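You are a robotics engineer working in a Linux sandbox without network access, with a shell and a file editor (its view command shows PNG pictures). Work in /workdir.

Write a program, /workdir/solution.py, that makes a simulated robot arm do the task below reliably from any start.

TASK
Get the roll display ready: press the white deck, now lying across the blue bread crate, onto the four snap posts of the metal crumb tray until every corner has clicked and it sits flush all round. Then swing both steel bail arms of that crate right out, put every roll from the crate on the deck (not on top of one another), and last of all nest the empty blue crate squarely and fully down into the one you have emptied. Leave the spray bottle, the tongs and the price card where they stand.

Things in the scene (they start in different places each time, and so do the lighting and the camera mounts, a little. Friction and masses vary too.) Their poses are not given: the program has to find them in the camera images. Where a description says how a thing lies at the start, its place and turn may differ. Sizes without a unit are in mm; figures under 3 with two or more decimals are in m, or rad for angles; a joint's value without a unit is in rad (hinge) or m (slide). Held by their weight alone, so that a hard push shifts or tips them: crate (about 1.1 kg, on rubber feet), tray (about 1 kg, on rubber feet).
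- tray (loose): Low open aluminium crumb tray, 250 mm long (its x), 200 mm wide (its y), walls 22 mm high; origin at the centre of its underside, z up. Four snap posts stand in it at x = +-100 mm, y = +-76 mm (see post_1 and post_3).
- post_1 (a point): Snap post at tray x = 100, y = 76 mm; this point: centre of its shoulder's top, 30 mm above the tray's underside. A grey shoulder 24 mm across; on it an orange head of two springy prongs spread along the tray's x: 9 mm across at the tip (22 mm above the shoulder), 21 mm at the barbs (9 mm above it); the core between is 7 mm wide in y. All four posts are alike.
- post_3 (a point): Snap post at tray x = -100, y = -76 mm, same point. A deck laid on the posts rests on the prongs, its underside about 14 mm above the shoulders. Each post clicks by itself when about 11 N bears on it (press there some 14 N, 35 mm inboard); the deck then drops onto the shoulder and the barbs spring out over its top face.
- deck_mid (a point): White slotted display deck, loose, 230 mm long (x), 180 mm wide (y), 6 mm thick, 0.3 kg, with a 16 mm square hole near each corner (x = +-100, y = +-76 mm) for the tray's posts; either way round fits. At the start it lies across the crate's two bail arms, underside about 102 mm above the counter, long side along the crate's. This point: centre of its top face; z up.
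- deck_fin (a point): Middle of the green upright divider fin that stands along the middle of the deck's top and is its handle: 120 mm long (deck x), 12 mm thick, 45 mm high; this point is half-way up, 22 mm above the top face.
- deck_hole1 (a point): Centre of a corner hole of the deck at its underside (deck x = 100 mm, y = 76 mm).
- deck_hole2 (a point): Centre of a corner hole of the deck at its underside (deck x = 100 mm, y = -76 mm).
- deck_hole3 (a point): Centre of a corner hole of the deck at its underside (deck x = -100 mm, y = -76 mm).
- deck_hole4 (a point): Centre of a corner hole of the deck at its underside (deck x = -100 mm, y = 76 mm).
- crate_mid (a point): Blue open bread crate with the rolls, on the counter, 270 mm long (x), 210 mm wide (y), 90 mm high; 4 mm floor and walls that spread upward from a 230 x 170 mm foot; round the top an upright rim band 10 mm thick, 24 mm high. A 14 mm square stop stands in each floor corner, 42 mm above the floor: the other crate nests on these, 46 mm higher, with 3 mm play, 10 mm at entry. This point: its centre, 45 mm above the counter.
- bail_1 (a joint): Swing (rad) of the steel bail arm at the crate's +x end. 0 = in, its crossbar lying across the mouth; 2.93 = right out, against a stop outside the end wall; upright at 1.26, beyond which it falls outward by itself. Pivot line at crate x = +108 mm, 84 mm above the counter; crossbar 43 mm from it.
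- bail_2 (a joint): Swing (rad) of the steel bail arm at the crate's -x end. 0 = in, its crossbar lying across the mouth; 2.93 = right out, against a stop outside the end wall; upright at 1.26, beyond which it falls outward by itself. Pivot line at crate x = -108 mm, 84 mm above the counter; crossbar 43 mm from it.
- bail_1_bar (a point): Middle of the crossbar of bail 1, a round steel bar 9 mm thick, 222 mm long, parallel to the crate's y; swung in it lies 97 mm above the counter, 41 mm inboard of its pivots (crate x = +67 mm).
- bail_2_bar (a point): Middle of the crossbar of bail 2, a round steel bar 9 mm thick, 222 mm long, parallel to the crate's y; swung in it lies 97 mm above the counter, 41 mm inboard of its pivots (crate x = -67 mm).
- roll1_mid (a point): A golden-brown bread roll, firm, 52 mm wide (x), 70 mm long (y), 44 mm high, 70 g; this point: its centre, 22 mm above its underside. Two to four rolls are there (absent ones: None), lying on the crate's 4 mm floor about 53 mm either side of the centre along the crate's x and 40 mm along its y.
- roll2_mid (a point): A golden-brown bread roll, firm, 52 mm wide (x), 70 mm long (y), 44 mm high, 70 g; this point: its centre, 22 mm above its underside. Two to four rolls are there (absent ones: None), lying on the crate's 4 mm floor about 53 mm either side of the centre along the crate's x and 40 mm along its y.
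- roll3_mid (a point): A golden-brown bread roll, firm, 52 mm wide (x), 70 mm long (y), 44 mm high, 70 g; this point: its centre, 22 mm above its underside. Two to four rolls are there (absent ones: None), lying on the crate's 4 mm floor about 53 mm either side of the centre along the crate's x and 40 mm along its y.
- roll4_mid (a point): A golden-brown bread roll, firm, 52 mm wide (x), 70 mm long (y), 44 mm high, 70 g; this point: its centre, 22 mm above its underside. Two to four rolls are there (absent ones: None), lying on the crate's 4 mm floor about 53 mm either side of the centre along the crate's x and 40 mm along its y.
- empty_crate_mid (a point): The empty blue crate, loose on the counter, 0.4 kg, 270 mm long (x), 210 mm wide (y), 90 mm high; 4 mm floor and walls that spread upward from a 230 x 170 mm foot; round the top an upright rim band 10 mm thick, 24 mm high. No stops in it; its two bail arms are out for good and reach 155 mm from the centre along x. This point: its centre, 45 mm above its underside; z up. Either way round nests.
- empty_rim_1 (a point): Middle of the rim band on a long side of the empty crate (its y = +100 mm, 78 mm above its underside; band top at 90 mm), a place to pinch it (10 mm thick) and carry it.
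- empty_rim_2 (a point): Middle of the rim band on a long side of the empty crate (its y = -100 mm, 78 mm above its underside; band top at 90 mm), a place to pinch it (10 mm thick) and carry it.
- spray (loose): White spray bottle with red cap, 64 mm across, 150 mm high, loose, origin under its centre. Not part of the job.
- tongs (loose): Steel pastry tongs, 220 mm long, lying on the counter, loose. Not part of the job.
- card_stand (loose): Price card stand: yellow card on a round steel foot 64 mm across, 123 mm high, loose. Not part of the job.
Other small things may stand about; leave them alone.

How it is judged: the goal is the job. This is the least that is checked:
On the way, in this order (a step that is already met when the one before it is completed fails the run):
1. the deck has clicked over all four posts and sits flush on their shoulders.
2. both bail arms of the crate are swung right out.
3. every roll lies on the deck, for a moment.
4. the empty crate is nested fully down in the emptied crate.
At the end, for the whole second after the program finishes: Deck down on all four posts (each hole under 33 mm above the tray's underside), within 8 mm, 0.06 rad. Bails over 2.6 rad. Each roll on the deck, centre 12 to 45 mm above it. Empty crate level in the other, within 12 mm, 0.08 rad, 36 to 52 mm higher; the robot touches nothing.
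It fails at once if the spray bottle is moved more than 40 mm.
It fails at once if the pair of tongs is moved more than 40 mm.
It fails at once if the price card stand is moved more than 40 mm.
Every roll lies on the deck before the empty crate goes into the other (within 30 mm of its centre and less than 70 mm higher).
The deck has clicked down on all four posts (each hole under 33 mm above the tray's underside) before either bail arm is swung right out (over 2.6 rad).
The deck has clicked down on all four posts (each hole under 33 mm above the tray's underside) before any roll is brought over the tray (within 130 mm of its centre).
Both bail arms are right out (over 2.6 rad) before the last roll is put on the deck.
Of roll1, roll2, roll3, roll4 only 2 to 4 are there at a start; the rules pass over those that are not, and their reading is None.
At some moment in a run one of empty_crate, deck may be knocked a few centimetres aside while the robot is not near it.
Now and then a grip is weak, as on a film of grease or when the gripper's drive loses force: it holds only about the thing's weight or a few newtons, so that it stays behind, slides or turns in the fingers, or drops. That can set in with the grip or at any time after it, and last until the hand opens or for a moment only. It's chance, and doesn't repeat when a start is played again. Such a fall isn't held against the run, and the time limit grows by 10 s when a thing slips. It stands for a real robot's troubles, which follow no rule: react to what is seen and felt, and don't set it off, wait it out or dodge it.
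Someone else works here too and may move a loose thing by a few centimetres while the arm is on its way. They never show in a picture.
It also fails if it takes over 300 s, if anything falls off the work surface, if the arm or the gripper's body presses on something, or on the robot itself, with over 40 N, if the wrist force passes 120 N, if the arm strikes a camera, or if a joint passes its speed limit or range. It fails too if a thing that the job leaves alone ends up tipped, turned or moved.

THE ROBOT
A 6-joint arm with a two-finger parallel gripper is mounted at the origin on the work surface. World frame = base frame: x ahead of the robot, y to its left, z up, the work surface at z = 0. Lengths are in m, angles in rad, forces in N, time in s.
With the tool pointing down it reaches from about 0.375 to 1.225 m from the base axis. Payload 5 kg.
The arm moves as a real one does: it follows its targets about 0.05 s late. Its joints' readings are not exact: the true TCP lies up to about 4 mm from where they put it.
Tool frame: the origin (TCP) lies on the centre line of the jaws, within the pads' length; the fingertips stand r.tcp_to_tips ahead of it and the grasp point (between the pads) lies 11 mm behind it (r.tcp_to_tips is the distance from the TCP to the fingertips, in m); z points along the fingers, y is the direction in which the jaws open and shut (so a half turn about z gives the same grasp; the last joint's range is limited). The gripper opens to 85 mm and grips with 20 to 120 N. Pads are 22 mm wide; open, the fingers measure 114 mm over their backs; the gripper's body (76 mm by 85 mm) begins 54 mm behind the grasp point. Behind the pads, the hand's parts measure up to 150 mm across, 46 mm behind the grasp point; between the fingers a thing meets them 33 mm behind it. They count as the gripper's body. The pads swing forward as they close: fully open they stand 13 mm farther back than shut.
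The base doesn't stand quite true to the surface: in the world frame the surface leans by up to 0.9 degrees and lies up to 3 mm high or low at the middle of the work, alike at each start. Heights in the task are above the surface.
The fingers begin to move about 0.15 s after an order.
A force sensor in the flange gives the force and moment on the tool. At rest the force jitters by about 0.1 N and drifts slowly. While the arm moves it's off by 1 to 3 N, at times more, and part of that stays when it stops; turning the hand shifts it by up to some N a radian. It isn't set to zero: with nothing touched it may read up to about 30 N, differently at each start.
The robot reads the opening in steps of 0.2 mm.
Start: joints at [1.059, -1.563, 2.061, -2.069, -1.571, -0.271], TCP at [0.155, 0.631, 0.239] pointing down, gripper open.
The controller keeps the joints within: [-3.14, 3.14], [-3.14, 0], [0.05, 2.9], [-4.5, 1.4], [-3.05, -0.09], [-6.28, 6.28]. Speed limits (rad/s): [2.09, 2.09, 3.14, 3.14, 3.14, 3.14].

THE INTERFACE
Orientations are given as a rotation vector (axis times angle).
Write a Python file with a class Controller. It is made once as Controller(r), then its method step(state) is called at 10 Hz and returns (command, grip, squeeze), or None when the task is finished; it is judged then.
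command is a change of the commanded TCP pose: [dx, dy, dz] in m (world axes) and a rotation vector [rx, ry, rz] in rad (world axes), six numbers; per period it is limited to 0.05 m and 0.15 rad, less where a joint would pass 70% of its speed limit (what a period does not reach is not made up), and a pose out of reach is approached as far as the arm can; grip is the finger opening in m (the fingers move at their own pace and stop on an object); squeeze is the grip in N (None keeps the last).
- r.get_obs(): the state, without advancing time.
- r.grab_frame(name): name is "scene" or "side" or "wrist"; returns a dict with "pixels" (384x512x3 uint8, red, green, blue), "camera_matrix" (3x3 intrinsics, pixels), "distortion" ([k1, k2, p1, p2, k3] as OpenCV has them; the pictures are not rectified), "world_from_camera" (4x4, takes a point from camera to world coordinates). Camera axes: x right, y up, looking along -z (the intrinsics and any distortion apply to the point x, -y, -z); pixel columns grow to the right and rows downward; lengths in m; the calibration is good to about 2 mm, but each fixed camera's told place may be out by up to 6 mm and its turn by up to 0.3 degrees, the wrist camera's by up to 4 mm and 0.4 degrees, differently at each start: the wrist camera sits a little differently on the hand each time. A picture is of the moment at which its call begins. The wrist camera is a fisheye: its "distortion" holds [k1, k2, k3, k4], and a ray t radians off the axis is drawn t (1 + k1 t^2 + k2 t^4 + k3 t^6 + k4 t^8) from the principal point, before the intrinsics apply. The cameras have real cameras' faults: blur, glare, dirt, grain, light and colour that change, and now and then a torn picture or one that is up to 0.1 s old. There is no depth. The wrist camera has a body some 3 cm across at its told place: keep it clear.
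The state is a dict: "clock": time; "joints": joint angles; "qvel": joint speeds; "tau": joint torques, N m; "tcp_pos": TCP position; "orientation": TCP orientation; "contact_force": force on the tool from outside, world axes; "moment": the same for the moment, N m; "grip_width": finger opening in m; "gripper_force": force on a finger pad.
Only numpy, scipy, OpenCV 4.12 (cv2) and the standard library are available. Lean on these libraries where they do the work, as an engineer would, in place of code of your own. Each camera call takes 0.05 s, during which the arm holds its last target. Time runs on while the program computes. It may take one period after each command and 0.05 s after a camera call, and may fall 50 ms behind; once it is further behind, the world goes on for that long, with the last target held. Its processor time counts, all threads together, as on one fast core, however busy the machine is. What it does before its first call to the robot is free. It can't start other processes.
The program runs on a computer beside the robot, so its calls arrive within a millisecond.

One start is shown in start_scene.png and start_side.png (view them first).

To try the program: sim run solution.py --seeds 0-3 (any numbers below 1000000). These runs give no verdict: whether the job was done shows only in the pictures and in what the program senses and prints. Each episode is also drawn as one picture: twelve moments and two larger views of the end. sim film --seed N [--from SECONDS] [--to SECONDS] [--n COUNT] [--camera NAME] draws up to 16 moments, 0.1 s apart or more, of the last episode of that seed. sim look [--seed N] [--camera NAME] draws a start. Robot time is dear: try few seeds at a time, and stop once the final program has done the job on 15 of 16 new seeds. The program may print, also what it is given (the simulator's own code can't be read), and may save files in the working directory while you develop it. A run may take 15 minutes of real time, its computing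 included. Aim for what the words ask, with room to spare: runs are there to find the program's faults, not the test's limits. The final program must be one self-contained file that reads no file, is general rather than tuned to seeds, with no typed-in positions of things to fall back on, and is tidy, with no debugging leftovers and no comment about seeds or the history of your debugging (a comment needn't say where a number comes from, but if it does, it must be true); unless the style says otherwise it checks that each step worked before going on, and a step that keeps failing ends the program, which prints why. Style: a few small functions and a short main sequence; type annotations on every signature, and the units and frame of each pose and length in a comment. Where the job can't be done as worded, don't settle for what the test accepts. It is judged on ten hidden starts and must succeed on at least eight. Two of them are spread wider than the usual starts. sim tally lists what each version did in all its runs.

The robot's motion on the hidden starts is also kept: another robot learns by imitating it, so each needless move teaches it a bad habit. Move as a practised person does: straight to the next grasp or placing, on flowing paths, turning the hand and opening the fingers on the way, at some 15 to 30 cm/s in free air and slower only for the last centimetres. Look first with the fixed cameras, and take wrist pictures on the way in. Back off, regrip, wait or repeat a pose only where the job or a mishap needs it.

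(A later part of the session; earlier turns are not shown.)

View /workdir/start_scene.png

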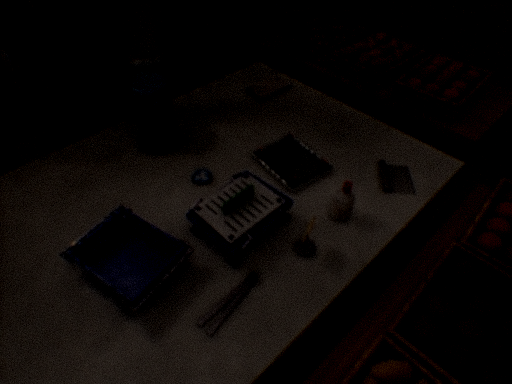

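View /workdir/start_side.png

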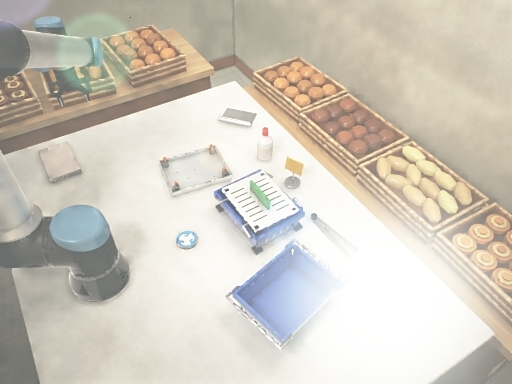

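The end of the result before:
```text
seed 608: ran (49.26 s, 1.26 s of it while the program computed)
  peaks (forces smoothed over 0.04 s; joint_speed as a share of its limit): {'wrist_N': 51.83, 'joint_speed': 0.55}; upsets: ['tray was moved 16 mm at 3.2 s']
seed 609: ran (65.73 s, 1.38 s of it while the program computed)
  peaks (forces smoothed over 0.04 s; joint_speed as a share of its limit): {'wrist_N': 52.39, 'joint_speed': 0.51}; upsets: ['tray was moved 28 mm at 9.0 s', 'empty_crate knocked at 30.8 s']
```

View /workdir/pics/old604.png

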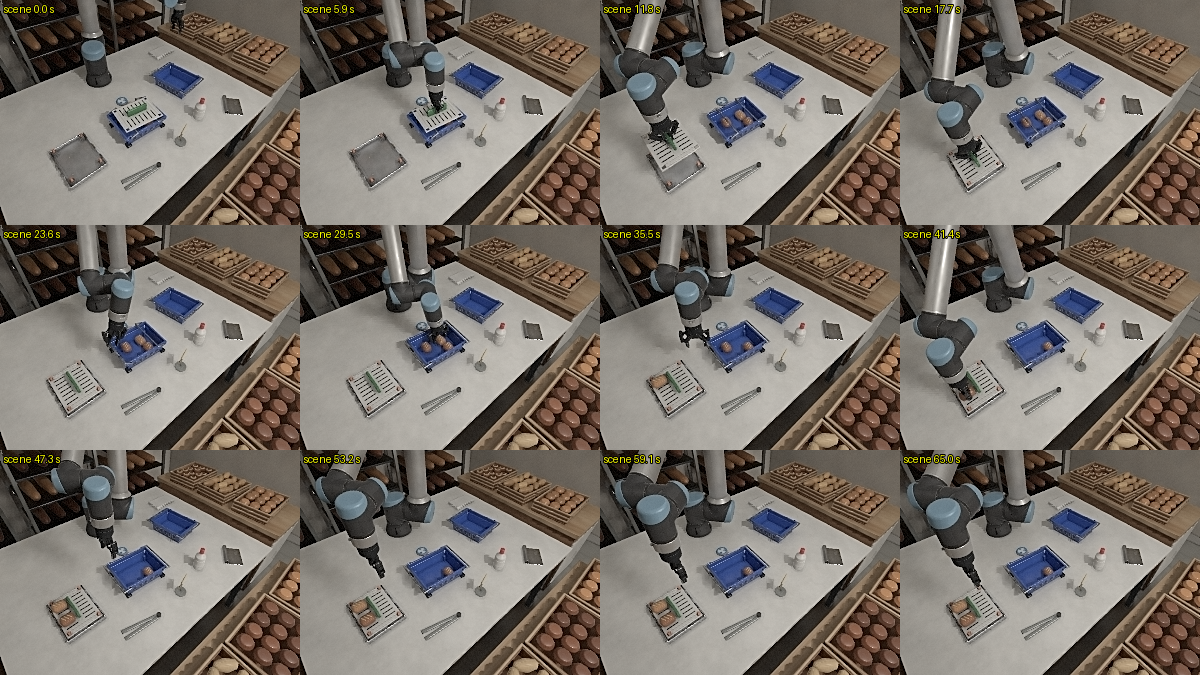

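Call bash:
```json
{"restart": true}
```

```bash
cd /workdir; md5sum solution.py; cat val2.txt; timeout 20 sim tally | tail -4; ls -t | head; cat mont.py
```

```text
ef411b00e8fc4c4a51833bae06349648  solution.py
seed 608: ran (49.26 s, 1.26 s of it while the program computed)
  peaks (forces smoothed over 0.04 s; joint_speed as a share of its limit): {'wrist_N': 51.83, 'joint_speed': 0.55}; upsets: ['tray was moved 16 mm at 3.2 s']
seed 609: ran (65.73 s, 1.38 s of it while the program computed)
  peaks (forces smoothed over 0.04 s; joint_speed as a share of its limit): {'wrist_N': 52.39, 'joint_speed': 0.51}; upsets: ['tray was moved 28 mm at 9.0 s', 'empty_crate knocked at 30.8 s']
seed 610: ran (68.93 s, 1.32 s of it while the program computed)
  peaks (forces smoothed over 0.04 s; joint_speed as a share of its limit): {'wrist_N': 55.37, 'joint_speed': 0.56}
seed 611: ran (50.17 s, 1.22 s of it while the program computed)
  peaks (forces smoothed over 0.04 s; joint_speed as a share of its limit): {'wrist_N': 53.01, 'joint_speed': 0.54}; upsets: ['deck knocked at 38.0 s']
version 25, startonly.py: 1 runs, on seeds 405; peak wrist force 0 N, highest fall 0 mm, largest shift of a thing to be left alone 0 mm
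version 26, solution.py: 9 runs, on seeds 405,500-507; peak wrist force 104 N, highest fall 2 mm, largest shift of a thing to be left alone 0 mm
version 27, logged.py: 2 runs, on seeds 505-506; peak wrist force 84 N, highest fall 2 mm, largest shift of a thing to be left alone 0 mm
version 28, solution.py as it stands: 17 runs, on seeds 506,600-615; peak wrist force 61 N, highest fall 2 mm, largest shift of a thing to be left alone 0 mm
val2.txt
pics
mont2.py
t42.py
solution.py
e13.py
data
logged.py
t41.py
e12.py
import sys,glob,os,cv2,numpy as np
rows=[]
for s in sys.argv[1:]:
    a=cv2.imread(max(glob.glob(f'pics/film_*_{s}.png'),key=os.path.getmtime))
    cell=lambda k:cv2.resize(a[225*(k//4)+45:225*(k//4)+205,300*(k%4)+40:300*(k%4)+240],(300,240),interpolation=cv2.INTER_CUBIC)
    r=np.hstack([cell(3),cell(9),cell(10),cv2.resize(a[675:,:600],(320,240)),cv2.resize(a[755:1070,720:1140],(320,240))]).copy()
    cv2.putText(r,s,(5,25),0,.9,(0,0,255),2); rows.append(r)
cv2.imwrite('pics/a.png',np.vstack(rows))
```

```bash
cd /workdir; ls -lt pics | head -12; pgrep -af sim
```

```text
total 362976
-rw-r--r-- 1 agent agent 1370827 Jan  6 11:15 old604.png
-rw-r--r-- 1 agent agent 2994679 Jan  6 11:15 b.png
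-rw-r--r-- 1 agent agent 3820776 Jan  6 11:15 a.png
-rw-r--r-- 1 agent agent 1399044 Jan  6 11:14 part_17_506.png
-rw-r--r-- 1 agent agent 1353128 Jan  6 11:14 part_16_607.png
-rw-r--r-- 1 agent agent 1425139 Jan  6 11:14 part_15_606.png
-rw-r--r-- 1 agent agent 1356087 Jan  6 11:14 part_14_605.png
-rw-r--r-- 1 agent agent 1370827 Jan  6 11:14 part_13_604.png
-rw-r--r-- 1 agent agent 1361282 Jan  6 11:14 part_12_603.png
-rw-r--r-- 1 agent agent 1403888 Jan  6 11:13 part_11_602.png
-rw-r--r-- 1 agent agent 1377499 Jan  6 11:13 part_10_601.png
```

```bash
cd /workdir; for s in 608 609 610 611 612 613 614 615; do timeout 25 sim film --seed $s --n 12 2>&1 | tail -1; done; cat mont2.py; ls -t pics | head -10
```

```text
picture: /workdir/pics/part_18_608.png
picture: /workdir/pics/part_19_609.png
picture: /workdir/pics/part_20_610.png
picture: /workdir/pics/part_21_611.png
picture: /workdir/pics/part_22_612.png
picture: /workdir/pics/part_23_613.png
picture: /workdir/pics/part_24_614.png
picture: /workdir/pics/part_25_615.png
import glob,cv2,numpy as np
rows=[]
for s in '600 601 602 603 604 605 606 607 506'.split():
    a=cv2.imread(glob.glob(f'pics/part_*_{s}.png')[-1]); h,w=a.shape[:2]; n=4 if abs(w/4/(h/3)-4/3)<.1 else 3; cw=w//n; ch=cw*3//4
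    cell=lambda k:cv2.resize(a[ch*(k//n):ch*(k//n)+ch*9//10,cw*(k%n):cw*(k%n)+cw*8//10],(360,300),interpolation=cv2.INTER_CUBIC)
    r=np.hstack([cell(k) for k in (3,9,10,11)]).copy(); cv2.putText(r,s,(5,60),0,.9,(0,0,255),2); rows.append(r)
cv2.imwrite('pics/a.png',np.vstack(rows[:5])); cv2.imwrite('pics/b.png',np.vstack(rows[5:]))
part_25_615.png
part_24_614.png
part_23_613.png
part_22_612.png
part_21_611.png
part_20_610.png
part_19_609.png
part_18_608.png
old604.png
b.png
```

```bash
cd /workdir; sed -i "s/'600 601 602 603 604 605 606 607 506'.split()/sys.argv[1:]/; s/import glob/import sys,glob/; s/glob.glob(f'pics\/part_\*_{s}.png')\[-1\]/sorted(glob.glob(f'pics\/part_*_{s}.png'))[-1]/; s/\[:5\]/[:4]/; s/\[5:\]/[4:]/" mont2.py; python3 mont2.py 608 609 610 611 612 613 614 615; (timeout 330 sim run solution.py --seeds 604,606,607 > val3.txt 2>&1 &) ; sleep 2; cat val3.txt
```

View /workdir/pics/a.png

View /workdir/pics/b.png

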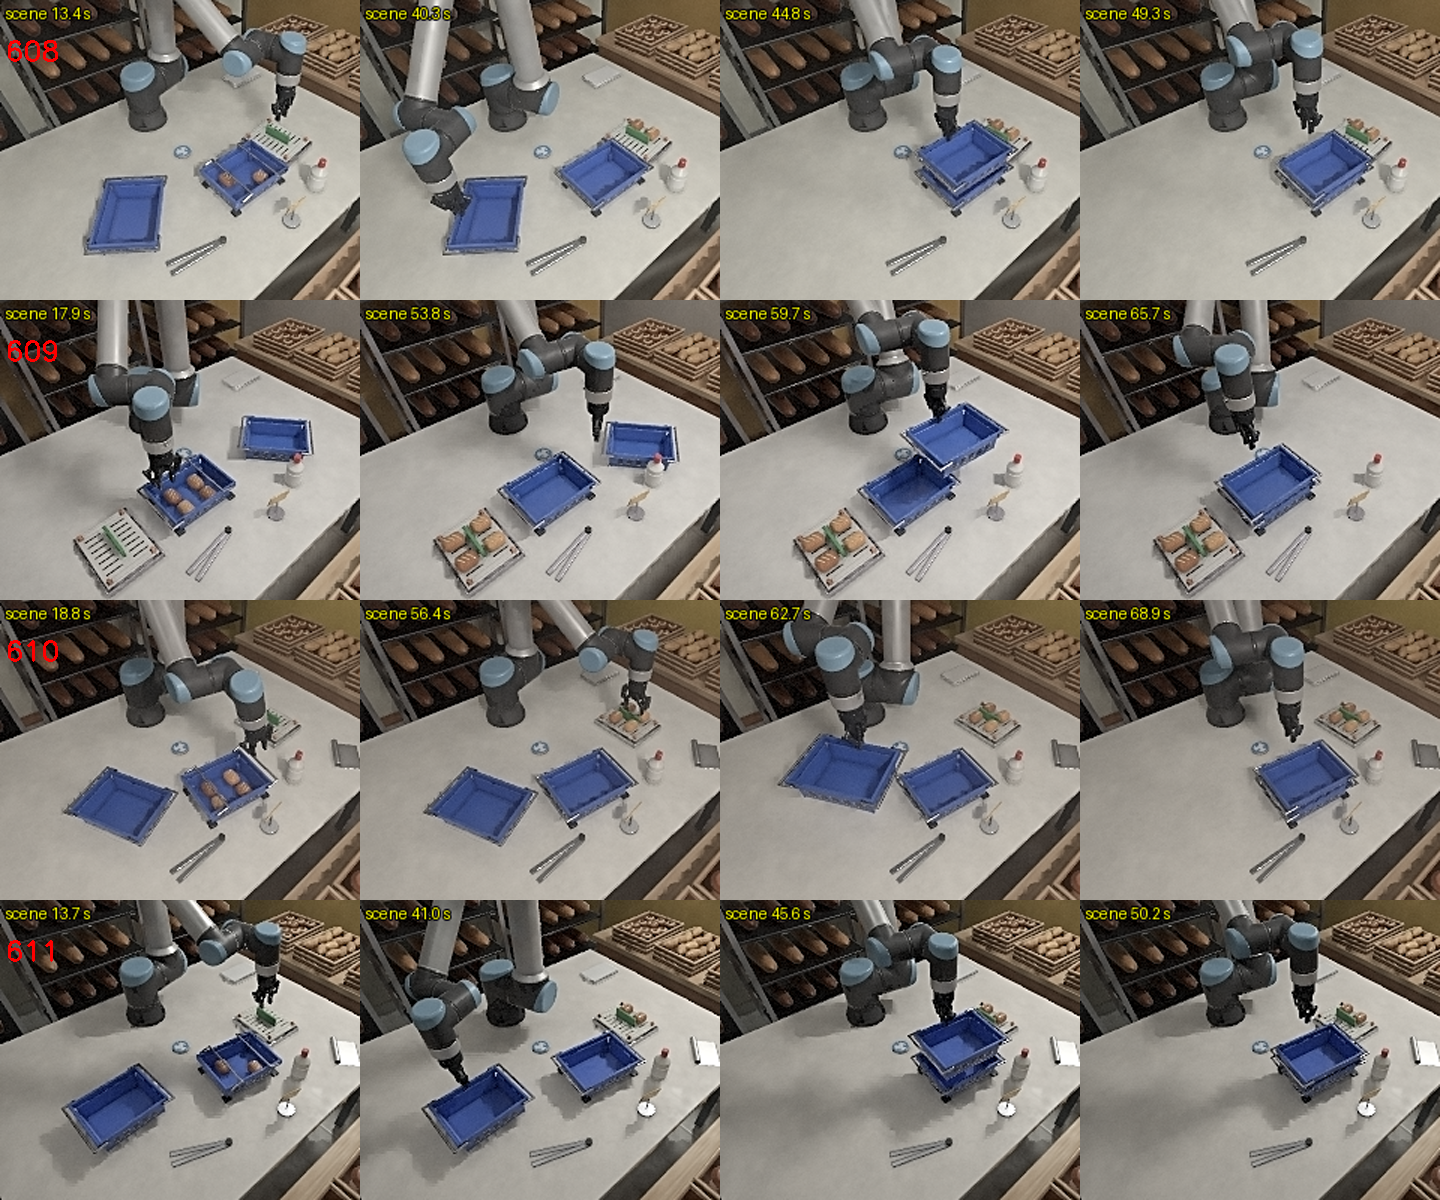

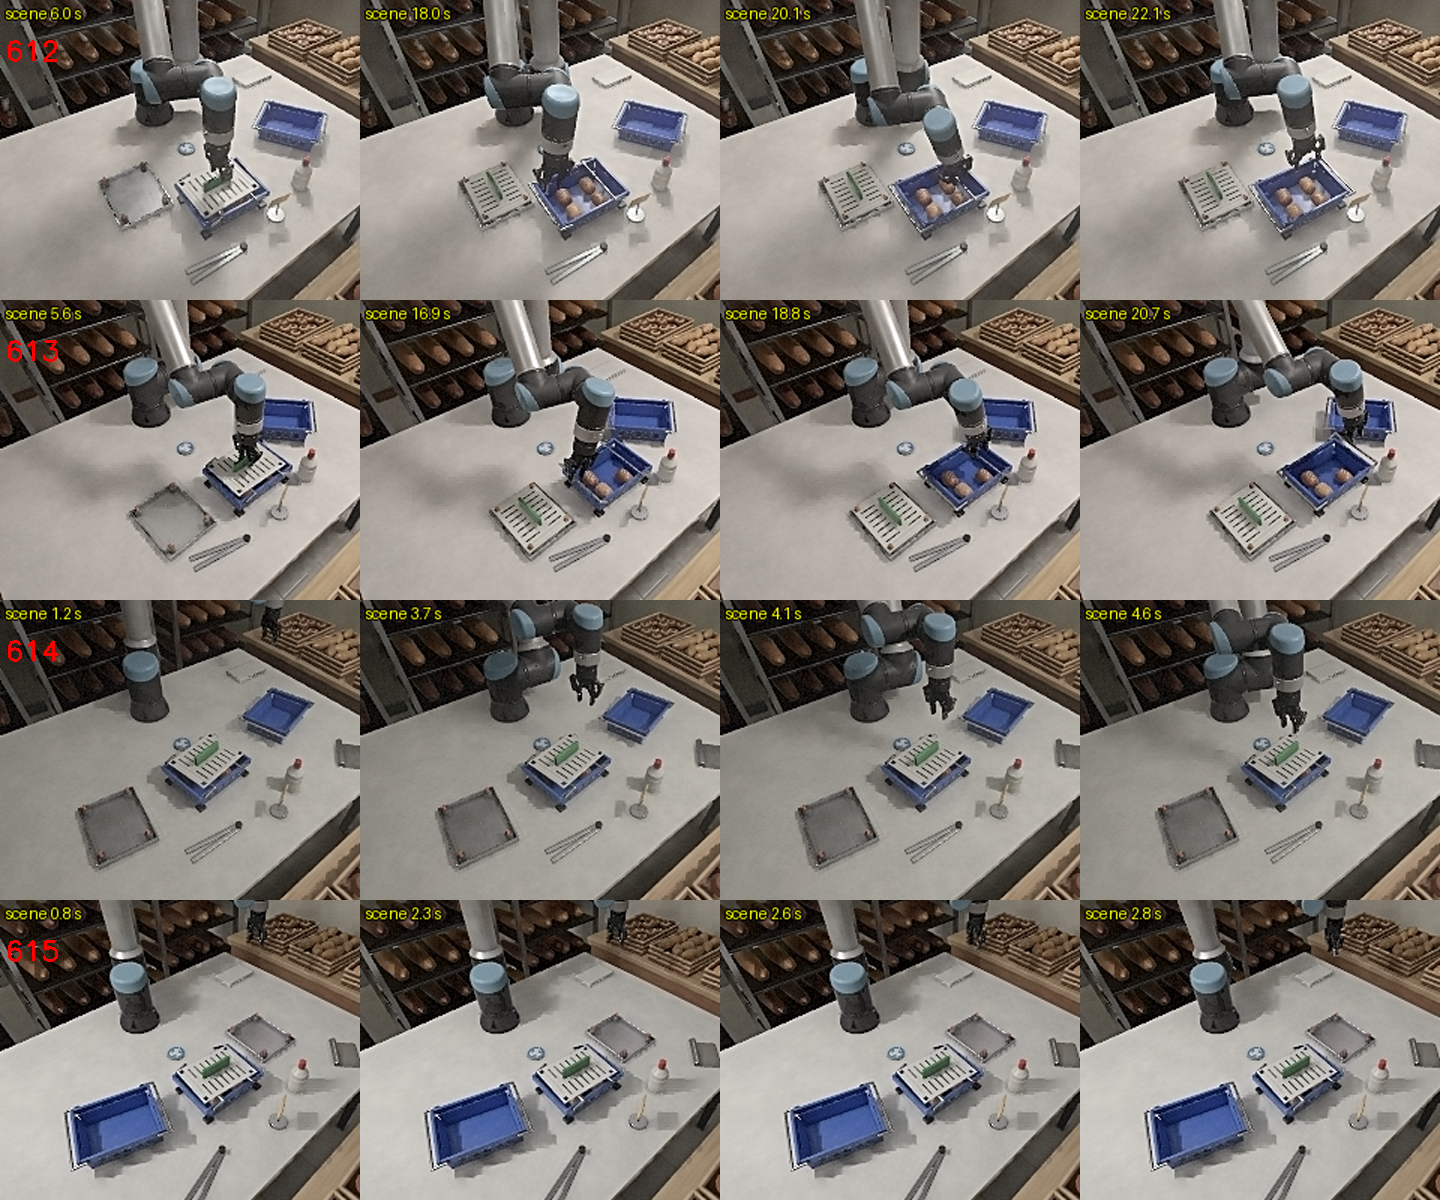

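```bash
cd /workdir; grep -n "^def \|^class \|    def " solution.py | sed -n 1,200p | grep -i "roll"; cat val3.txt; nproc
```

```text
534:def find_rolls(view: View, floor: Array, reach: float) -> list[Track]:
1129:    def rolls_in_crate(self, view: View) -> list[Track]:
1151:    def move_roll(self) -> Steps:
1162:    def find_roll(self) -> Steps:
1185:    def is_new(self, roll: Track) -> bool:
1189:    def roll_grasp(self, roll: Track) -> Array:
1199:    def neighbour(self, roll: Track) -> float:
1204:    def wedge_in(self, roll: Track, grasp: Array, opening: float) -> Steps:
1220:    def take_roll(self) -> Steps:
1253:    def lay_roll(self) -> Steps:
1262:        def above(height: float) -> Array:  # the hand's pose with the roll `height` m over the spot
1362:class Controller:
4
```

```bash
cd /workdir; sed -n 530,575p solution.py; sed -n 1125,1300p solution.py; sed -n 1335,1385p solution.py
```

View /workdir/pics/old604.png

```text
    mix, seen = view.sample(tint, apply(inv(view.camera) @ frame, points)[None])
    return mix[seen]


def find_rolls(view: View, floor: Array, reach: float) -> list[Track]:
    """The rolls that lie on the x-y plane of `floor`, within `reach` m of its origin."""
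    def merit(fit: tuple[Shape, Sighting]) -> float:
        errors = misfit(fit[1], fit[1].frame, inv(view.told) @ view.camera)[0]
        return fit[1].share - 0.3 * np.abs(errors).mean() + 0.08 * (fit[0] is ROLL)

    rolls, play = [], lying(0.002, 0.01)
    for score, guess in search(ROLL, view, floor, reach, ANY_TURN[::2], count=7):
        if score < 0.16:
            break
        guess = search(ROLL, view, guess, 0.021, ANY_TURN[::2])[0][1]  # in its own perspective
        fits = [(shape, measure(shape, view, guess, play, (8, 5, 3, 2))) for shape in ROLLS]
        shape, best = max((fit for fit in fits if fit[1]), key=merit, default=(None, None))
        if best and all(apart(best.frame, other.frame) > 0.035 for other in rolls):
            crust = colour_at(view, orange, best.frame, oval(.014, .018, 1.5 * shape.level))
            if len(crust) and np.percentile(crust, 25) > 0.1:
                rolls.append(Track(shape, best.frame, play))
    return rolls


def bar_at(end: int, swing: float) -> Array:
    """Pose of a crossbar swung by `swing` rad, crate frame; `end` is the sign of its x."""
    angle = swing + np.arctan2(0.013, 0.041)
    return pose(end * (0.108 - 0.043 * np.cos(angle)), 0, 0.084 + 0.043 * np.sin(angle))


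def bail_is_in(view: View, crate: Array, end: int) -> bool:
    """Whether a colourless bar lies across the blue and the rolls in the crate at this pose."""
    def tint(x: float) -> float:  # x: m beside the swung-in bar
        line = np.linspace((x, -0.085, 0), (x, 0.085, 0), 35)
        mix = colour_at(view, blue, crate @ bar_at(end, 0), line)
        return float(np.percentile(np.abs(mix), 65)) if len(mix) else np.inf
    tints = [tint(x) for x in np.arange(-0.016, 0.017, 0.002)]
    return min(tints[5:-5]) < 0.35 * max(tints)


class Held:
    """A thing in the fingers. It may slide or turn between the pads."""
    JOLTS = [pose(), pose(z=-0.012), pose(z=-0.024)] + [  # hand frame: how it may have moved
        pose(**{axis: angle}) for angle in (0.12, -0.12, 0.26, -0.26) for axis in ("roll", "pitch")]

    def __init__(self, shape: Shape, frame: Array, width: float, patience: int) -> None:
        self.waiting = self.rolls_in_crate(view)

    # -------- the rolls

    def rolls_in_crate(self, view: View) -> list[Track]:
        return find_rolls(view, self.on_counter(self.crate.frame, CRATE_FLOOR), 0.1)

    def crate_is_empty(self) -> Steps:
        """See the crate's whole floor while passing over it on the way to the empty one."""
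        grasp = self.empty.frame @ self.rim_grasp()[0]
        self.crate = self.standing(self.crate)
        over = pose(*self.crate.frame[:2, 3], 0.2, coords(grasp)[3]) @ pose(x=-0.06)  # hand pose
        watcher = self.watch(lambda view: observe(self.crate, view), within=0.11)
        yield from self.arm.move(over, FAST, watcher)
        floor = np.mgrid[-8:9, -6:7, 3:4].reshape(3, -1).T * 0.01  # m, crate frame
        for _ in range(8):
            view = self.look()
            observe(self.crate, view)
            crust = colour_at(view, orange, self.crate.frame, floor) > 0.1
            if self.crate.sure and len(crust) == len(floor):
                self.waiting = self.rolls_in_crate(view)
                if self.waiting or crust.sum() < 4:
                    return not self.waiting
            yield
        raise Mishap("what lies in it cannot be made out")

    def move_roll(self) -> Steps:
        """Get one more roll onto the deck, from wherever an earlier try has left things."""
        if self.held:
            yield from self.step_back(self.crate.frame)
        elif self.lost is not None:
            yield from self.find_roll()
        if self.held is None and self.waiting:
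            yield from self.take_roll()
        if self.held:
            yield from self.lay_roll()

    def find_roll(self) -> Steps:
        """Take stock of the rolls after one was lost: in the crate, on the deck, on the counter."""
        between, glimpsed = (self.crate.frame + self.deck.frame) / 2, []
        for spot in (self.crate.frame, between, self.deck.frame, self.lost):
            view = yield from self.look_from_above(spot)
            if spot is self.crate.frame:
                observe(self.crate, view)
                self.waiting = self.rolls_in_crate(view)
            observe(self.deck, view)
            for roll in find_rolls(view, self.deck.frame, 0.1):
                place = inv(self.deck.frame) @ roll.frame
                if np.all(np.abs(place[:2, 3]) < (0.1, 0.075)) and self.is_new(roll):
                    self.laid.append(place)
            loose = find_rolls(view, self.on_counter(between), 0.3)
            for roll in loose:  # only what lies on the counter stays put between two viewpoints
                if self.is_new(roll) and any(apart(roll.frame, g.frame) < 0.012 for g in glimpsed):
                    self.waiting.append(roll)
            glimpsed += loose
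            if len(self.waiting) + len(self.laid) >= self.rolls:
                self.lost = None
                return
        raise Mishap("a roll is missing")

    def is_new(self, roll: Track) -> bool:
        known = [other.frame for other in self.waiting] + [self.deck.frame @ p for p in self.laid]
        return all(apart(roll.frame, other) > 0.04 for other in known)

    def roll_grasp(self, roll: Track) -> Array:
        """Hand pose on a roll: jaws across it, leaning so that the knuckles clear the rim."""
        along = np.linspace(-0.085, 0.085, 35)  # m along the jaws
        in_crate = inv(self.crate.frame) @ roll.frame
        points = np.abs(apply(in_crate, np.outer(along, (1, 0, 0))))[:, :2]
        on_rim = along[np.any(points > MOUTH, axis=1) & np.all(points < WITH_BAILS, axis=1)]
        nearest = min(on_rim, key=abs, default=0.085)
        tilt = -np.sign(nearest) * min((0.085 - abs(nearest)) / 0.06, 0.55)
        return roll.frame @ pose(z=roll.shape.level, pitch=tilt) @ pose(z=-0.004, yaw=np.pi / 2)

    def neighbour(self, roll: Track) -> float:
        """Where along the roll's x (m) another roll leaves no room for a finger, or 0."""
        others = [(inv(roll.frame) @ r.frame)[:2, 3] for r in self.waiting if r is not roll]
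        return min((x for x, y in others if abs(x) < 0.08 and abs(y) < 0.045), key=abs, default=0.0)

    def wedge_in(self, roll: Track, grasp: Array, opening: float) -> Steps:
        """Feel a fingertip into the groove between two rolls and push the neighbour aside."""
        arm, beside = self.arm, self.neighbour(roll)
        hand = inv(roll.frame) @ grasp  # roll frame
        side = np.sign(beside * hand[0, 1])
        tip = apply(hand, np.array([0, side * (opening / 2 + 0.004), -0.005]))
        entry = pose(beside / 2 - tip[0], 0, 2 * roll.shape.level + 0.006 - tip[2]) @ hand
        yield from self.reach(roll, lambda: roll.frame @ entry, opening, (0.1, 0.015))
        grasp = roll.frame @ hand
        arm.tare()
        yield from arm.press(3, arm.goal[2, 3] - grasp[2, 3], 0.015)
        arm.halt()
        yield from arm.move(at_height(grasp, arm.goal[2, 3]), 0.02)
        yield from arm.run()
        yield from arm.press(12, arm.goal[2, 3] - grasp[2, 3], 0.025)

    def take_roll(self) -> Steps:
        """Pick up the nearest roll that has room for the fingers."""
        arm = self.arm
        roll = min(self.waiting, key=lambda r: apart(r.frame, arm.goal) if not self.neighbour(r)
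                   else 2 - apart(r.frame, self.crate.frame))  # of a pair, the one nearer the wall
        self.lost, width = roll.frame, np.ptp(roll.shape.parts[0][:, 0])
        turn = min(both_ways(pose()), key=lambda t: arm.effort(self.roll_grasp(roll) @ t))
        if self.neighbour(roll):
            yield from self.wedge_in(roll, self.roll_grasp(roll) @ turn, width + 0.02)
        else:
            yield from self.reach(roll, lambda: self.roll_grasp(roll) @ turn, width + 0.02,
                                  (0.13, 0.028 + roll.shape.level))
        yield from self.pinch(roll, width, 25)
        squared = pose(z=roll.shape.level - 0.004, yaw=np.pi / 2) @ turn  # hand, roll frame
        self.held.gripped = inv(squared)  # the pads square the roll up as they close
        self.waiting = [other for other in self.waiting if apart(other.frame, roll.frame) > 0.03]
        self.lost, self.rolls = None, len(self.laid) + len(self.waiting) + 1
        yield from arm.move(arm.goal @ pose(z=0.13), FAST, self.check_hold)

    def free_spot(self) -> Array:
        """Where the next roll goes, deck frame: across the deck and clear of the fin, the other
        rolls and the crate's bail, which may hang over the deck's edge."""
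        def merit(spot: Array) -> float:
            gaps = [np.max(np.abs(spot - roll)[:2, 3] - (0.08, 0.072)) for roll in self.laid]
            ends = apply(inv(self.crate.frame) @ self.deck.frame @ spot, oval(.026, .035, 0))
            gaps.append(np.max(np.abs(ends[:, :2]) - WITH_BAILS, axis=1).min() - 0.006)
            tried = sum(np.allclose(spot[:2, 3], other[:2, 3]) for other in self.tried)
            order = apart(self.deck.frame @ spot, self.crate.frame) / 100  # the far side first
            return min(gaps + [0]) - abs(abs(spot[0, 3]) - 0.044) / 15 - 0.01 * tried + order
        places = [(0.044, 0.049), (0.07, 0.049), (0, 0.049), (0.09, 0.028)]
        return max((pose(i * x, j * y) for x, y in places
                    for i, j in product((1, -1), repeat=2)), key=merit)

    def lay_roll(self) -> Steps:
        """Set the roll down on a free spot of the deck, and see that it lies there."""
        arm, seated = self.arm, self.on_counter(self.deck.frame, DECK_ON_TRAY)
        self.deck = Track(SLOTS, seated, lying(0.002, 0.004))
        towards = (seated - self.crate.frame)[:3, 3]  # the camera is to face the deck
        spot = max(both_ways(self.free_spot()),
                   key=lambda s: self.hand_for(seated @ s)[:3, 0] @ towards)
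        self.tried.append(spot)

        def above(height: float) -> Array:  # the hand's pose with the roll `height` m over the spot
            return self.hand_for(self.deck.frame @ raised(spot, height))
        yield from arm.move(above(0.095), FAST, self.check_hold, self.watch(
            lambda view: observe(self.deck, view), lambda: above(0.095), 0.25))
        slid = self.careful or arm.width < self.held.width - 0.0025  # then it may hang lower
        gap = 0.032 if slid else 0.011
        yield from arm.move(above(gap), EASY, self.check_hold)
        resting = yield from self.set_down(2.5, gap + 0.001, 0.02)
        self.tried = []
        yield from self.release(arm.width + 0.016, 0.115)
        for _ in range(3):
            for roll in find_rolls(self.look(), self.deck.frame @ spot, 0.02):
                self.laid.append(inv(self.deck.frame) @ roll.frame)
                return
            yield
        self.lost = resting
        raise Mishap("the roll is not where it was laid")

    # -------- the empty crate

    def rim_grasp(self) -> tuple[Array, Array]:
        """The hand on the empty crate's rim (its frame), and that crate nested (other's frame)."""
        def cost(grasp: Array, seat: Array) -> float:
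            start, end = self.empty.frame @ grasp, self.crate.frame @ seat @ grasp
            backwards = end[:3, 0] @ (end - start)[:3, 3] < 0   # the camera would not see ahead
            far_side = norm(end[:2, 3]) > norm(self.crate.frame[:2, 3])  # where other things stand
            cramped = min(norm(start[:2, 3]), norm(end[:2, 3])) < 0.385
            outer_finger = apply(inv(self.crate.frame) @ self.empty.frame, 1.35 * grasp[:3, 3])
            blocked = np.all(np.abs(outer_finger[:2]) < WITH_BAILS + 0.02)  # by the other crate
            turn = norm(to_twist(inv(start) @ end)[3:])
            return (self.arm.effort(start, end) + turn + backwards + 3 * far_side
                    + 9 * cramped + 12 * blocked)
        grasps = [grasp for y in (0.1, -0.1) for grasp in both_ways(pose(0, y, 0.076))]
        return min(product(grasps, both_ways(pose(z=NESTED))), key=lambda choice: cost(*choice))

    def is_nested(self) -> bool:
        """Level, at that height and over the other crate, it can only be on the four stops."""
        offset = inv(self.crate.frame) @ self.empty.frame
        x, y, z, yaw = coords(offset)[:4]
        turn = min(both_ways(pose()), key=cost)
        glimpse = self.standing(self.crate)  # seen at a slant, so good only for telling a move
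        if inside:
            yield from self.lift(CRATE_RIM + 0.01, EASY, glimpse)
        else:
            yield from self.lift(OVER_ALL + 0.01, FAST, glimpse)
            yield from self.carry(lambda: above(OVER_ALL), FAST, glimpse)
        if len(glimpse.sightings) > 1 and apart(glimpse.frame, self.crate.frame) > 0.018:
            self.crate = glimpse
        yield from self.carry(lambda: above(CRATE_RIM + 0.008), EASY)

    def lower_crate(self) -> Steps:
        """Feel the way past the rim, let the walls guide the crate, and set it on the stops."""
        arm = self.arm

        def height() -> float:  # m, of its underside over the other's
            return (inv(self.crate.frame) @ arm.hand @ self.held.frame)[2, 3]
        yield from self.set_down(15, 0.014, 0.032)
        if arm.force[2] >= 15:
            raise Mishap("the crate came down on the other's rim")
        yield from arm.press(20, height() - NESTED - 0.014, SLOW)
        yield from arm.press(20, height() - NESTED + 0.01, 0.018)
        self.check_hold()
        self.empty = Track(CRATE, arm.hand @ self.held.frame, lying(0.01, 0.05))
        yield from self.release(0.03, 0.1)


class Controller:
    """Runs the job, one control period per call of step()."""

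    def __init__(self, r: Any) -> None:
        self.arm = Arm(r)
        self.job = Job(self.arm)
        self.steps = self.job.run()

    def step(self, state: dict) -> tuple[Array, float, float] | None:
        self.arm.state = state
        try:
            next(self.steps)
        except StopIteration:
            return None
        except Mishap as mishap:
            print(f"Stopping: {mishap}")
            return None
        return self.arm.command(), self.arm.opening, self.arm.squeeze
```

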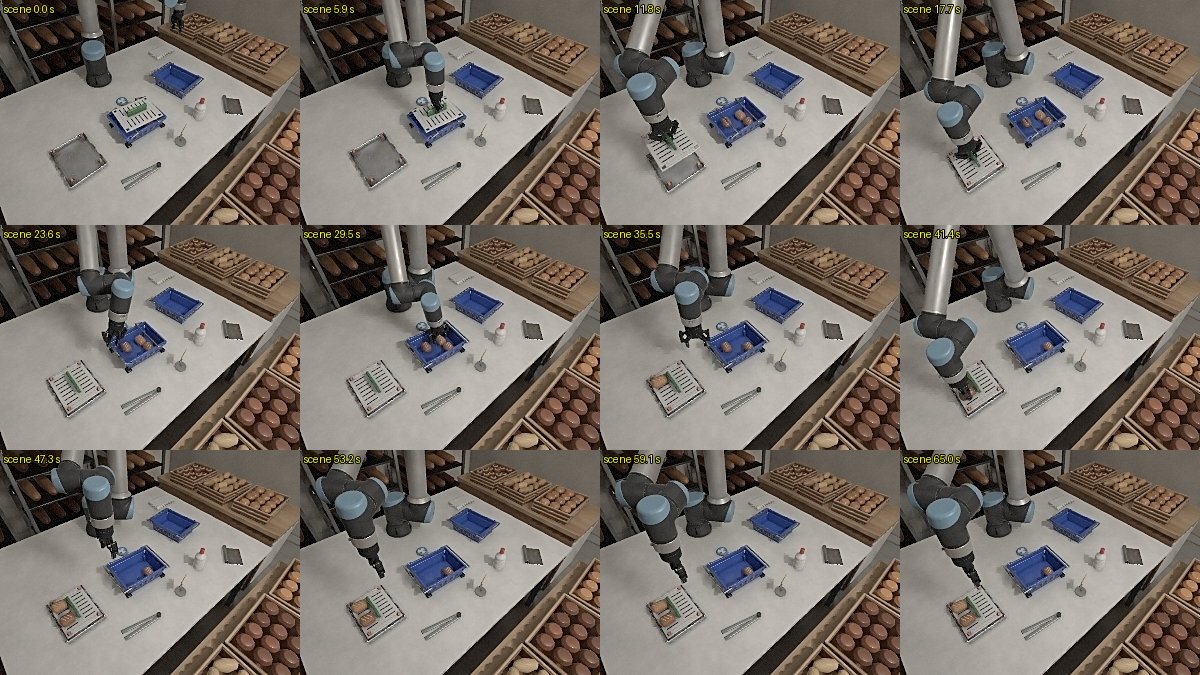

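```bash
cd /workdir; for i in $(seq 1 40); do pgrep -f "sim run" >/dev/null || break; sleep 5; done; cat val3.txt
```

```text
seed 604: ran (67.23 s, 1.62 s of it while the program computed)
  peaks (forces smoothed over 0.04 s; joint_speed as a share of its limit): {'wrist_N': 55.46, 'joint_speed': 0.53}; upsets: ['tray was moved 19 mm at 10.4 s', 'empty_crate knocked at 46.6 s']
  printed:
    11.8 s, trying to fit the deck: the deck sits on the posts' tips
    45.1 s, trying to move a roll: the roll is not where it was laid
    50.9 s, trying to move a roll: a roll is missing
    55.9 s, trying to move a roll: a roll is missing
    60.8 s, trying to move a roll: a roll is missing
    65.7 s, trying to move a roll: a roll is missing
    Stopping: could not move a roll in 5 tries
seed 606: ran (66.09 s, 0.79 s of it while the program computed)
  peaks (forces smoothed over 0.04 s; joint_speed as a share of its limit): {'wrist_N': 59.94, 'joint_speed': 0.52}; upsets: ['tray was moved 31 mm at 1.8 s', 'empty_crate knocked at 64.5 s']
seed 607: ran (56.51 s, 0.71 s of it while the program computed)
  peaks (forces smoothed over 0.04 s; joint_speed as a share of its limit): {'wrist_N': 54.23, 'joint_speed': 0.55}; upsets: ['tray was moved 21 mm at 1.9 s']
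seed 604 drawn, picture: /workdir/pics/film_191_604.png
seed 606 drawn, picture: /workdir/pics/film_191_606.png
seed 607 drawn, picture: /workdir/pics/film_191_607.png
3 run
```

```bash
cd /workdir; python3 mont.py 604 606 607; timeout 25 sim film --seed 604 --from 44.2 --to 50.6 --n 6 --camera wrist | tail -1; cp $(ls -t pics/part_*_604.png | head -1) pics/w.png; grep -n "def set_down" -A22 solution.py; grep -n "def release" -A16 solution.py; grep -n "def colour_at" -A6 solution.py; grep -n "def orange" -A6 solution.py; grep -n "^ROLL" solution.py
```

View /workdir/pics/w.png

View /workdir/pics/a.png

```text
picture: /workdir/pics/part_26_604.png
972:    def set_down(self, limit: float, depth: float, speed: float) -> Steps:
973-        """Finish the plan, then lower what is held as Arm.press() does; returns its pose."""
974-        yield from self.arm.run(0, self.check_hold)
975-        self.arm.tare()
976-        yield from self.arm.press(limit, depth, speed)
977-        self.check_hold()
978-        return self.arm.hand @ self.held.frame
979-
980-    def release(self, opening: float, rise: float) -> Steps:
981-        """Open the fingers to `opening` m and go up by `rise` m."""
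982-        self.held = None
983-        self.arm.halt()
984-        yield from self.arm.grip(opening)
985-        yield from self.arm.move(raised(self.arm.goal, rise))
986-
987-    # -------- the deck
988-
989-    def fit_deck(self) -> Steps:
990-        """Get the deck clicked down on the posts, from wherever an earlier try has left it."""
991-        if self.held and self.held.askew:
992-            yield from self.put_back(self.deck.frame)
993-        if self.lost is not None:
994-            self.deck = yield from self.find_again(SLOTS, (DECK_ON_CRATE, .055, .08, .03, .006))
980:    def release(self, opening: float, rise: float) -> Steps:
981-        """Open the fingers to `opening` m and go up by `rise` m."""
982-        self.held = None
983-        self.arm.halt()
984-        yield from self.arm.grip(opening)
985-        yield from self.arm.move(raised(self.arm.goal, rise))
986-
987-    # -------- the deck
988-
989-    def fit_deck(self) -> Steps:
990-        """Get the deck clicked down on the posts, from wherever an earlier try has left it."""
991-        if self.held and self.held.askew:
992-            yield from self.put_back(self.deck.frame)
993-        if self.lost is not None:
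994-            self.deck = yield from self.find_again(SLOTS, (DECK_ON_CRATE, .055, .08, .03, .006))
995-            if not self.crate.sightings and self.deck.frame[2, 3] > CRATE_RIM:  # not yet lifted
996-                self.crate = self.standing(self.deck)
528:def colour_at(view: View, tint: Tint, frame: Array, points: Array) -> Array:
529-    """The colour mix at those of the points (m, in `frame`) that are in sight."""
530-    mix, seen = view.sample(tint, apply(inv(view.camera) @ frame, points)[None])
531-    return mix[seen]
532-
533-
534-def find_rolls(view: View, floor: Array, reach: float) -> list[Track]:
155:def orange(rgb: Array) -> Array:
156-    return rgb[..., 0] - 0.3 * rgb[..., 1] - 0.7 * rgb[..., 2]
157-
158-
159-@dataclass(frozen=True, eq=False)
160-class Shape:
161-    """Convex parts that stand out from their surroundings by one tint."""
185:ROLLS = [Shape(orange, [np.r_[oval(.62 * x, .68 * y, -z), oval(x, y, -.36 * z), oval(x, y, .28 * z),
188:ROLL = ROLLS[0]  # the right way up; the others have fallen on their side or their end
191:ROLL_BULK, DECK_BULK = rectangle(.031, .039, .03), rectangle(.12, .095, 0)
```

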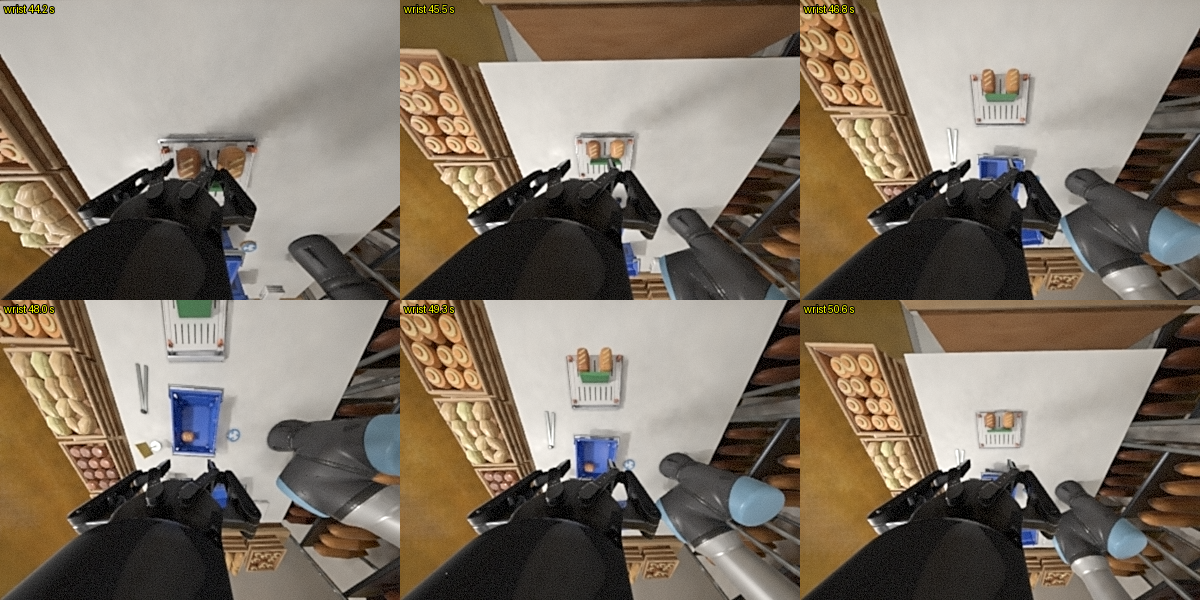

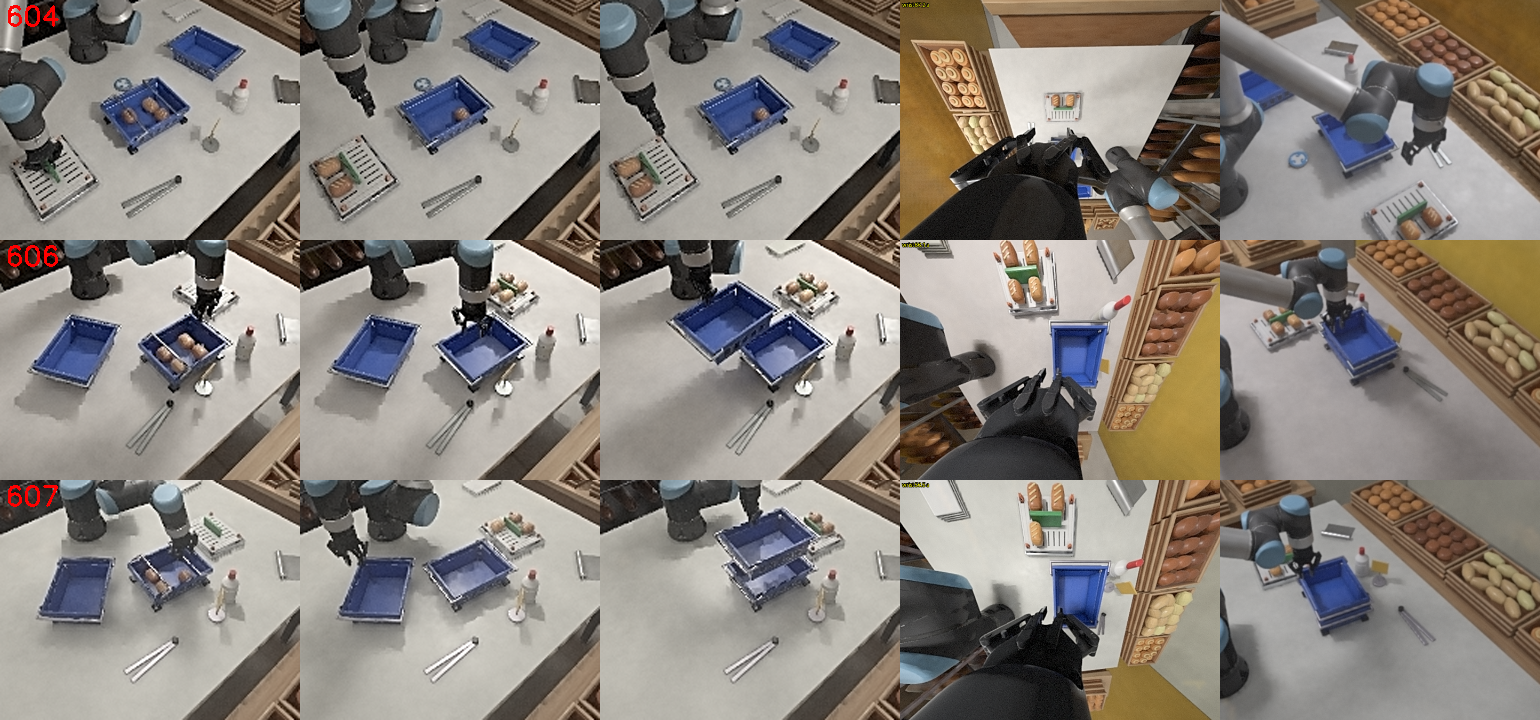

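```bash
cd /workdir; cp solution.py v28.py; python3 - <<'E'
s=open('solution.py').read()
old='''            for roll in find_rolls(self.look(), self.deck.frame @ spot, 0.02):
                self.laid.append(inv(self.deck.frame) @ roll.frame)
                return
            yield
        self.lost = resting
        raise Mishap("the roll is not where it was laid")
'''
new='''            view = self.look()
            for roll in find_rolls(view, self.deck.frame @ spot, 0.02):
                self.laid.append(inv(self.deck.frame) @ roll.frame)
                return
            yield
        crust = colour_at(view, orange, self.deck.frame @ spot, oval(.014, .018, ROLL.level))
        if len(crust) == 0 or np.median(crust) < 0.07:  # neither its outline nor its colour shows
            self.lost = resting
            raise Mishap("the roll is not where it was laid")
        self.laid.append(spot)
'''
assert s.count(old)==1
open('cand.py','w').write(s.replace(old,new))
E
python3 -m py_compile cand.py; awk 'length>100' cand.py; timeout 270 sim run cand.py --seeds 604,612,613,614 > val4.txt 2>&1; cat val4.txt; python3 mont.py 604 612 613 614
```

View /workdir/pics/a.png

```text
seed 604: ran (68.07 s, 0.87 s of it while the program computed)
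  peaks (forces smoothed over 0.04 s; joint_speed as a share of its limit): {'wrist_N': 54.16, 'joint_speed': 0.53}; upsets: ['tray was moved 19 mm at 9.7 s', 'empty_crate knocked at 46.6 s']
  printed:
    11.2 s, trying to fit the deck: the deck sits on the posts' tips
    46.4 s, trying to move a roll: it is not to be seen where it should be
    51.7 s, trying to move a roll: a roll is missing
    56.7 s, trying to move a roll: a roll is missing
    61.6 s, trying to move a roll: a roll is missing
    66.5 s, trying to move a roll: a roll is missing
    Stopping: could not move a roll in 5 tries
seed 612: ran (66.91 s, 1.16 s of it while the program computed)
  peaks (forces smoothed over 0.04 s; joint_speed as a share of its limit): {'wrist_N': 58.57, 'joint_speed': 0.55}; upsets: ['deck knocked at 14.3 s']
seed 613: ran (58.28 s, 1.02 s of it while the program computed)
  peaks (forces smoothed over 0.04 s; joint_speed as a share of its limit): {'wrist_N': 52.59, 'joint_speed': 0.5}
seed 614: ran (47.53 s, 1.68 s of it while the program computed)
  peaks (forces smoothed over 0.04 s; joint_speed as a share of its limit): {'wrist_N': 52.37, 'joint_speed': 0.59}
  printed:
    39.6 s, trying to check the crate: what lies in it cannot be made out
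    41.4 s, trying to check the crate: what lies in it cannot be made out
    42.9 s, trying to check the crate: what lies in it cannot be made out
    44.5 s, trying to check the crate: what lies in it cannot be made out
    46.0 s, trying to check the crate: what lies in it cannot be made out
    Stopping: could not check the crate in 5 tries
seed 604 drawn, picture: /workdir/pics/film_195_604.png
seed 612 drawn, picture: /workdir/pics/film_195_612.png
seed 613 drawn, picture: /workdir/pics/film_195_613.png
seed 614 drawn, picture: /workdir/pics/film_195_614.png
4 run
```

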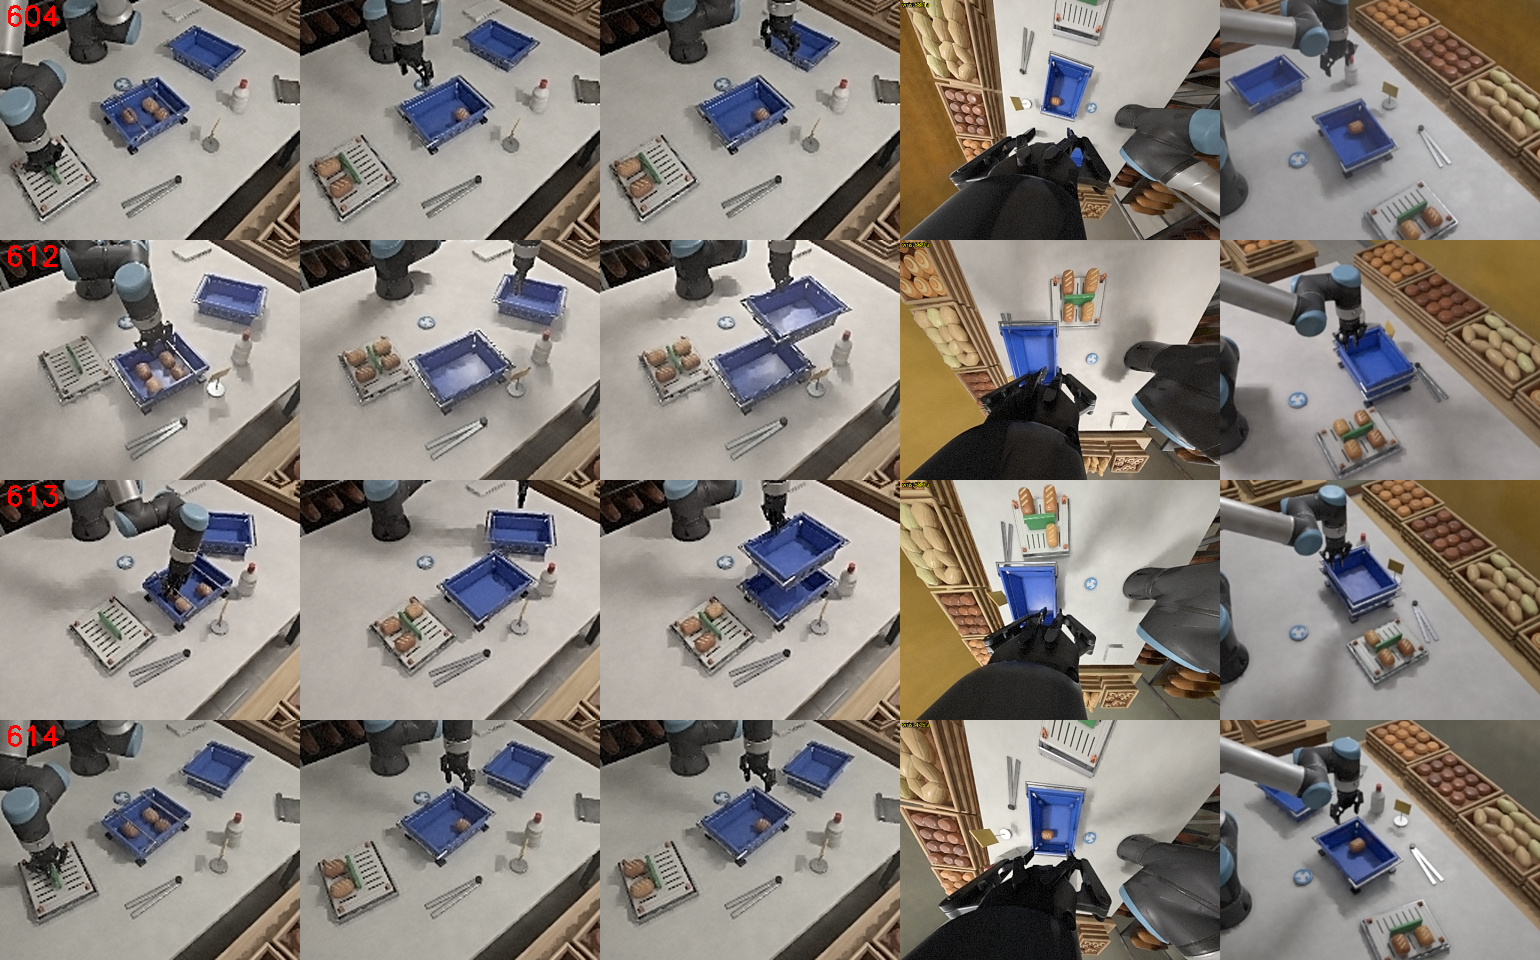

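```bash
cd /workdir; sed 's/if score < 0.16:/if score < 0.12:/; s/np.percentile(crust, 25) > 0.1:/np.percentile(crust, 25) > 0.06:/' cand.py > cand2.py; diff cand.py cand2.py; timeout 280 sim run cand2.py --seeds 604,614,607,615 > val5.txt 2>&1; cat val5.txt; python3 mont.py 604 614 607 615
```

View /workdir/pics/a.png

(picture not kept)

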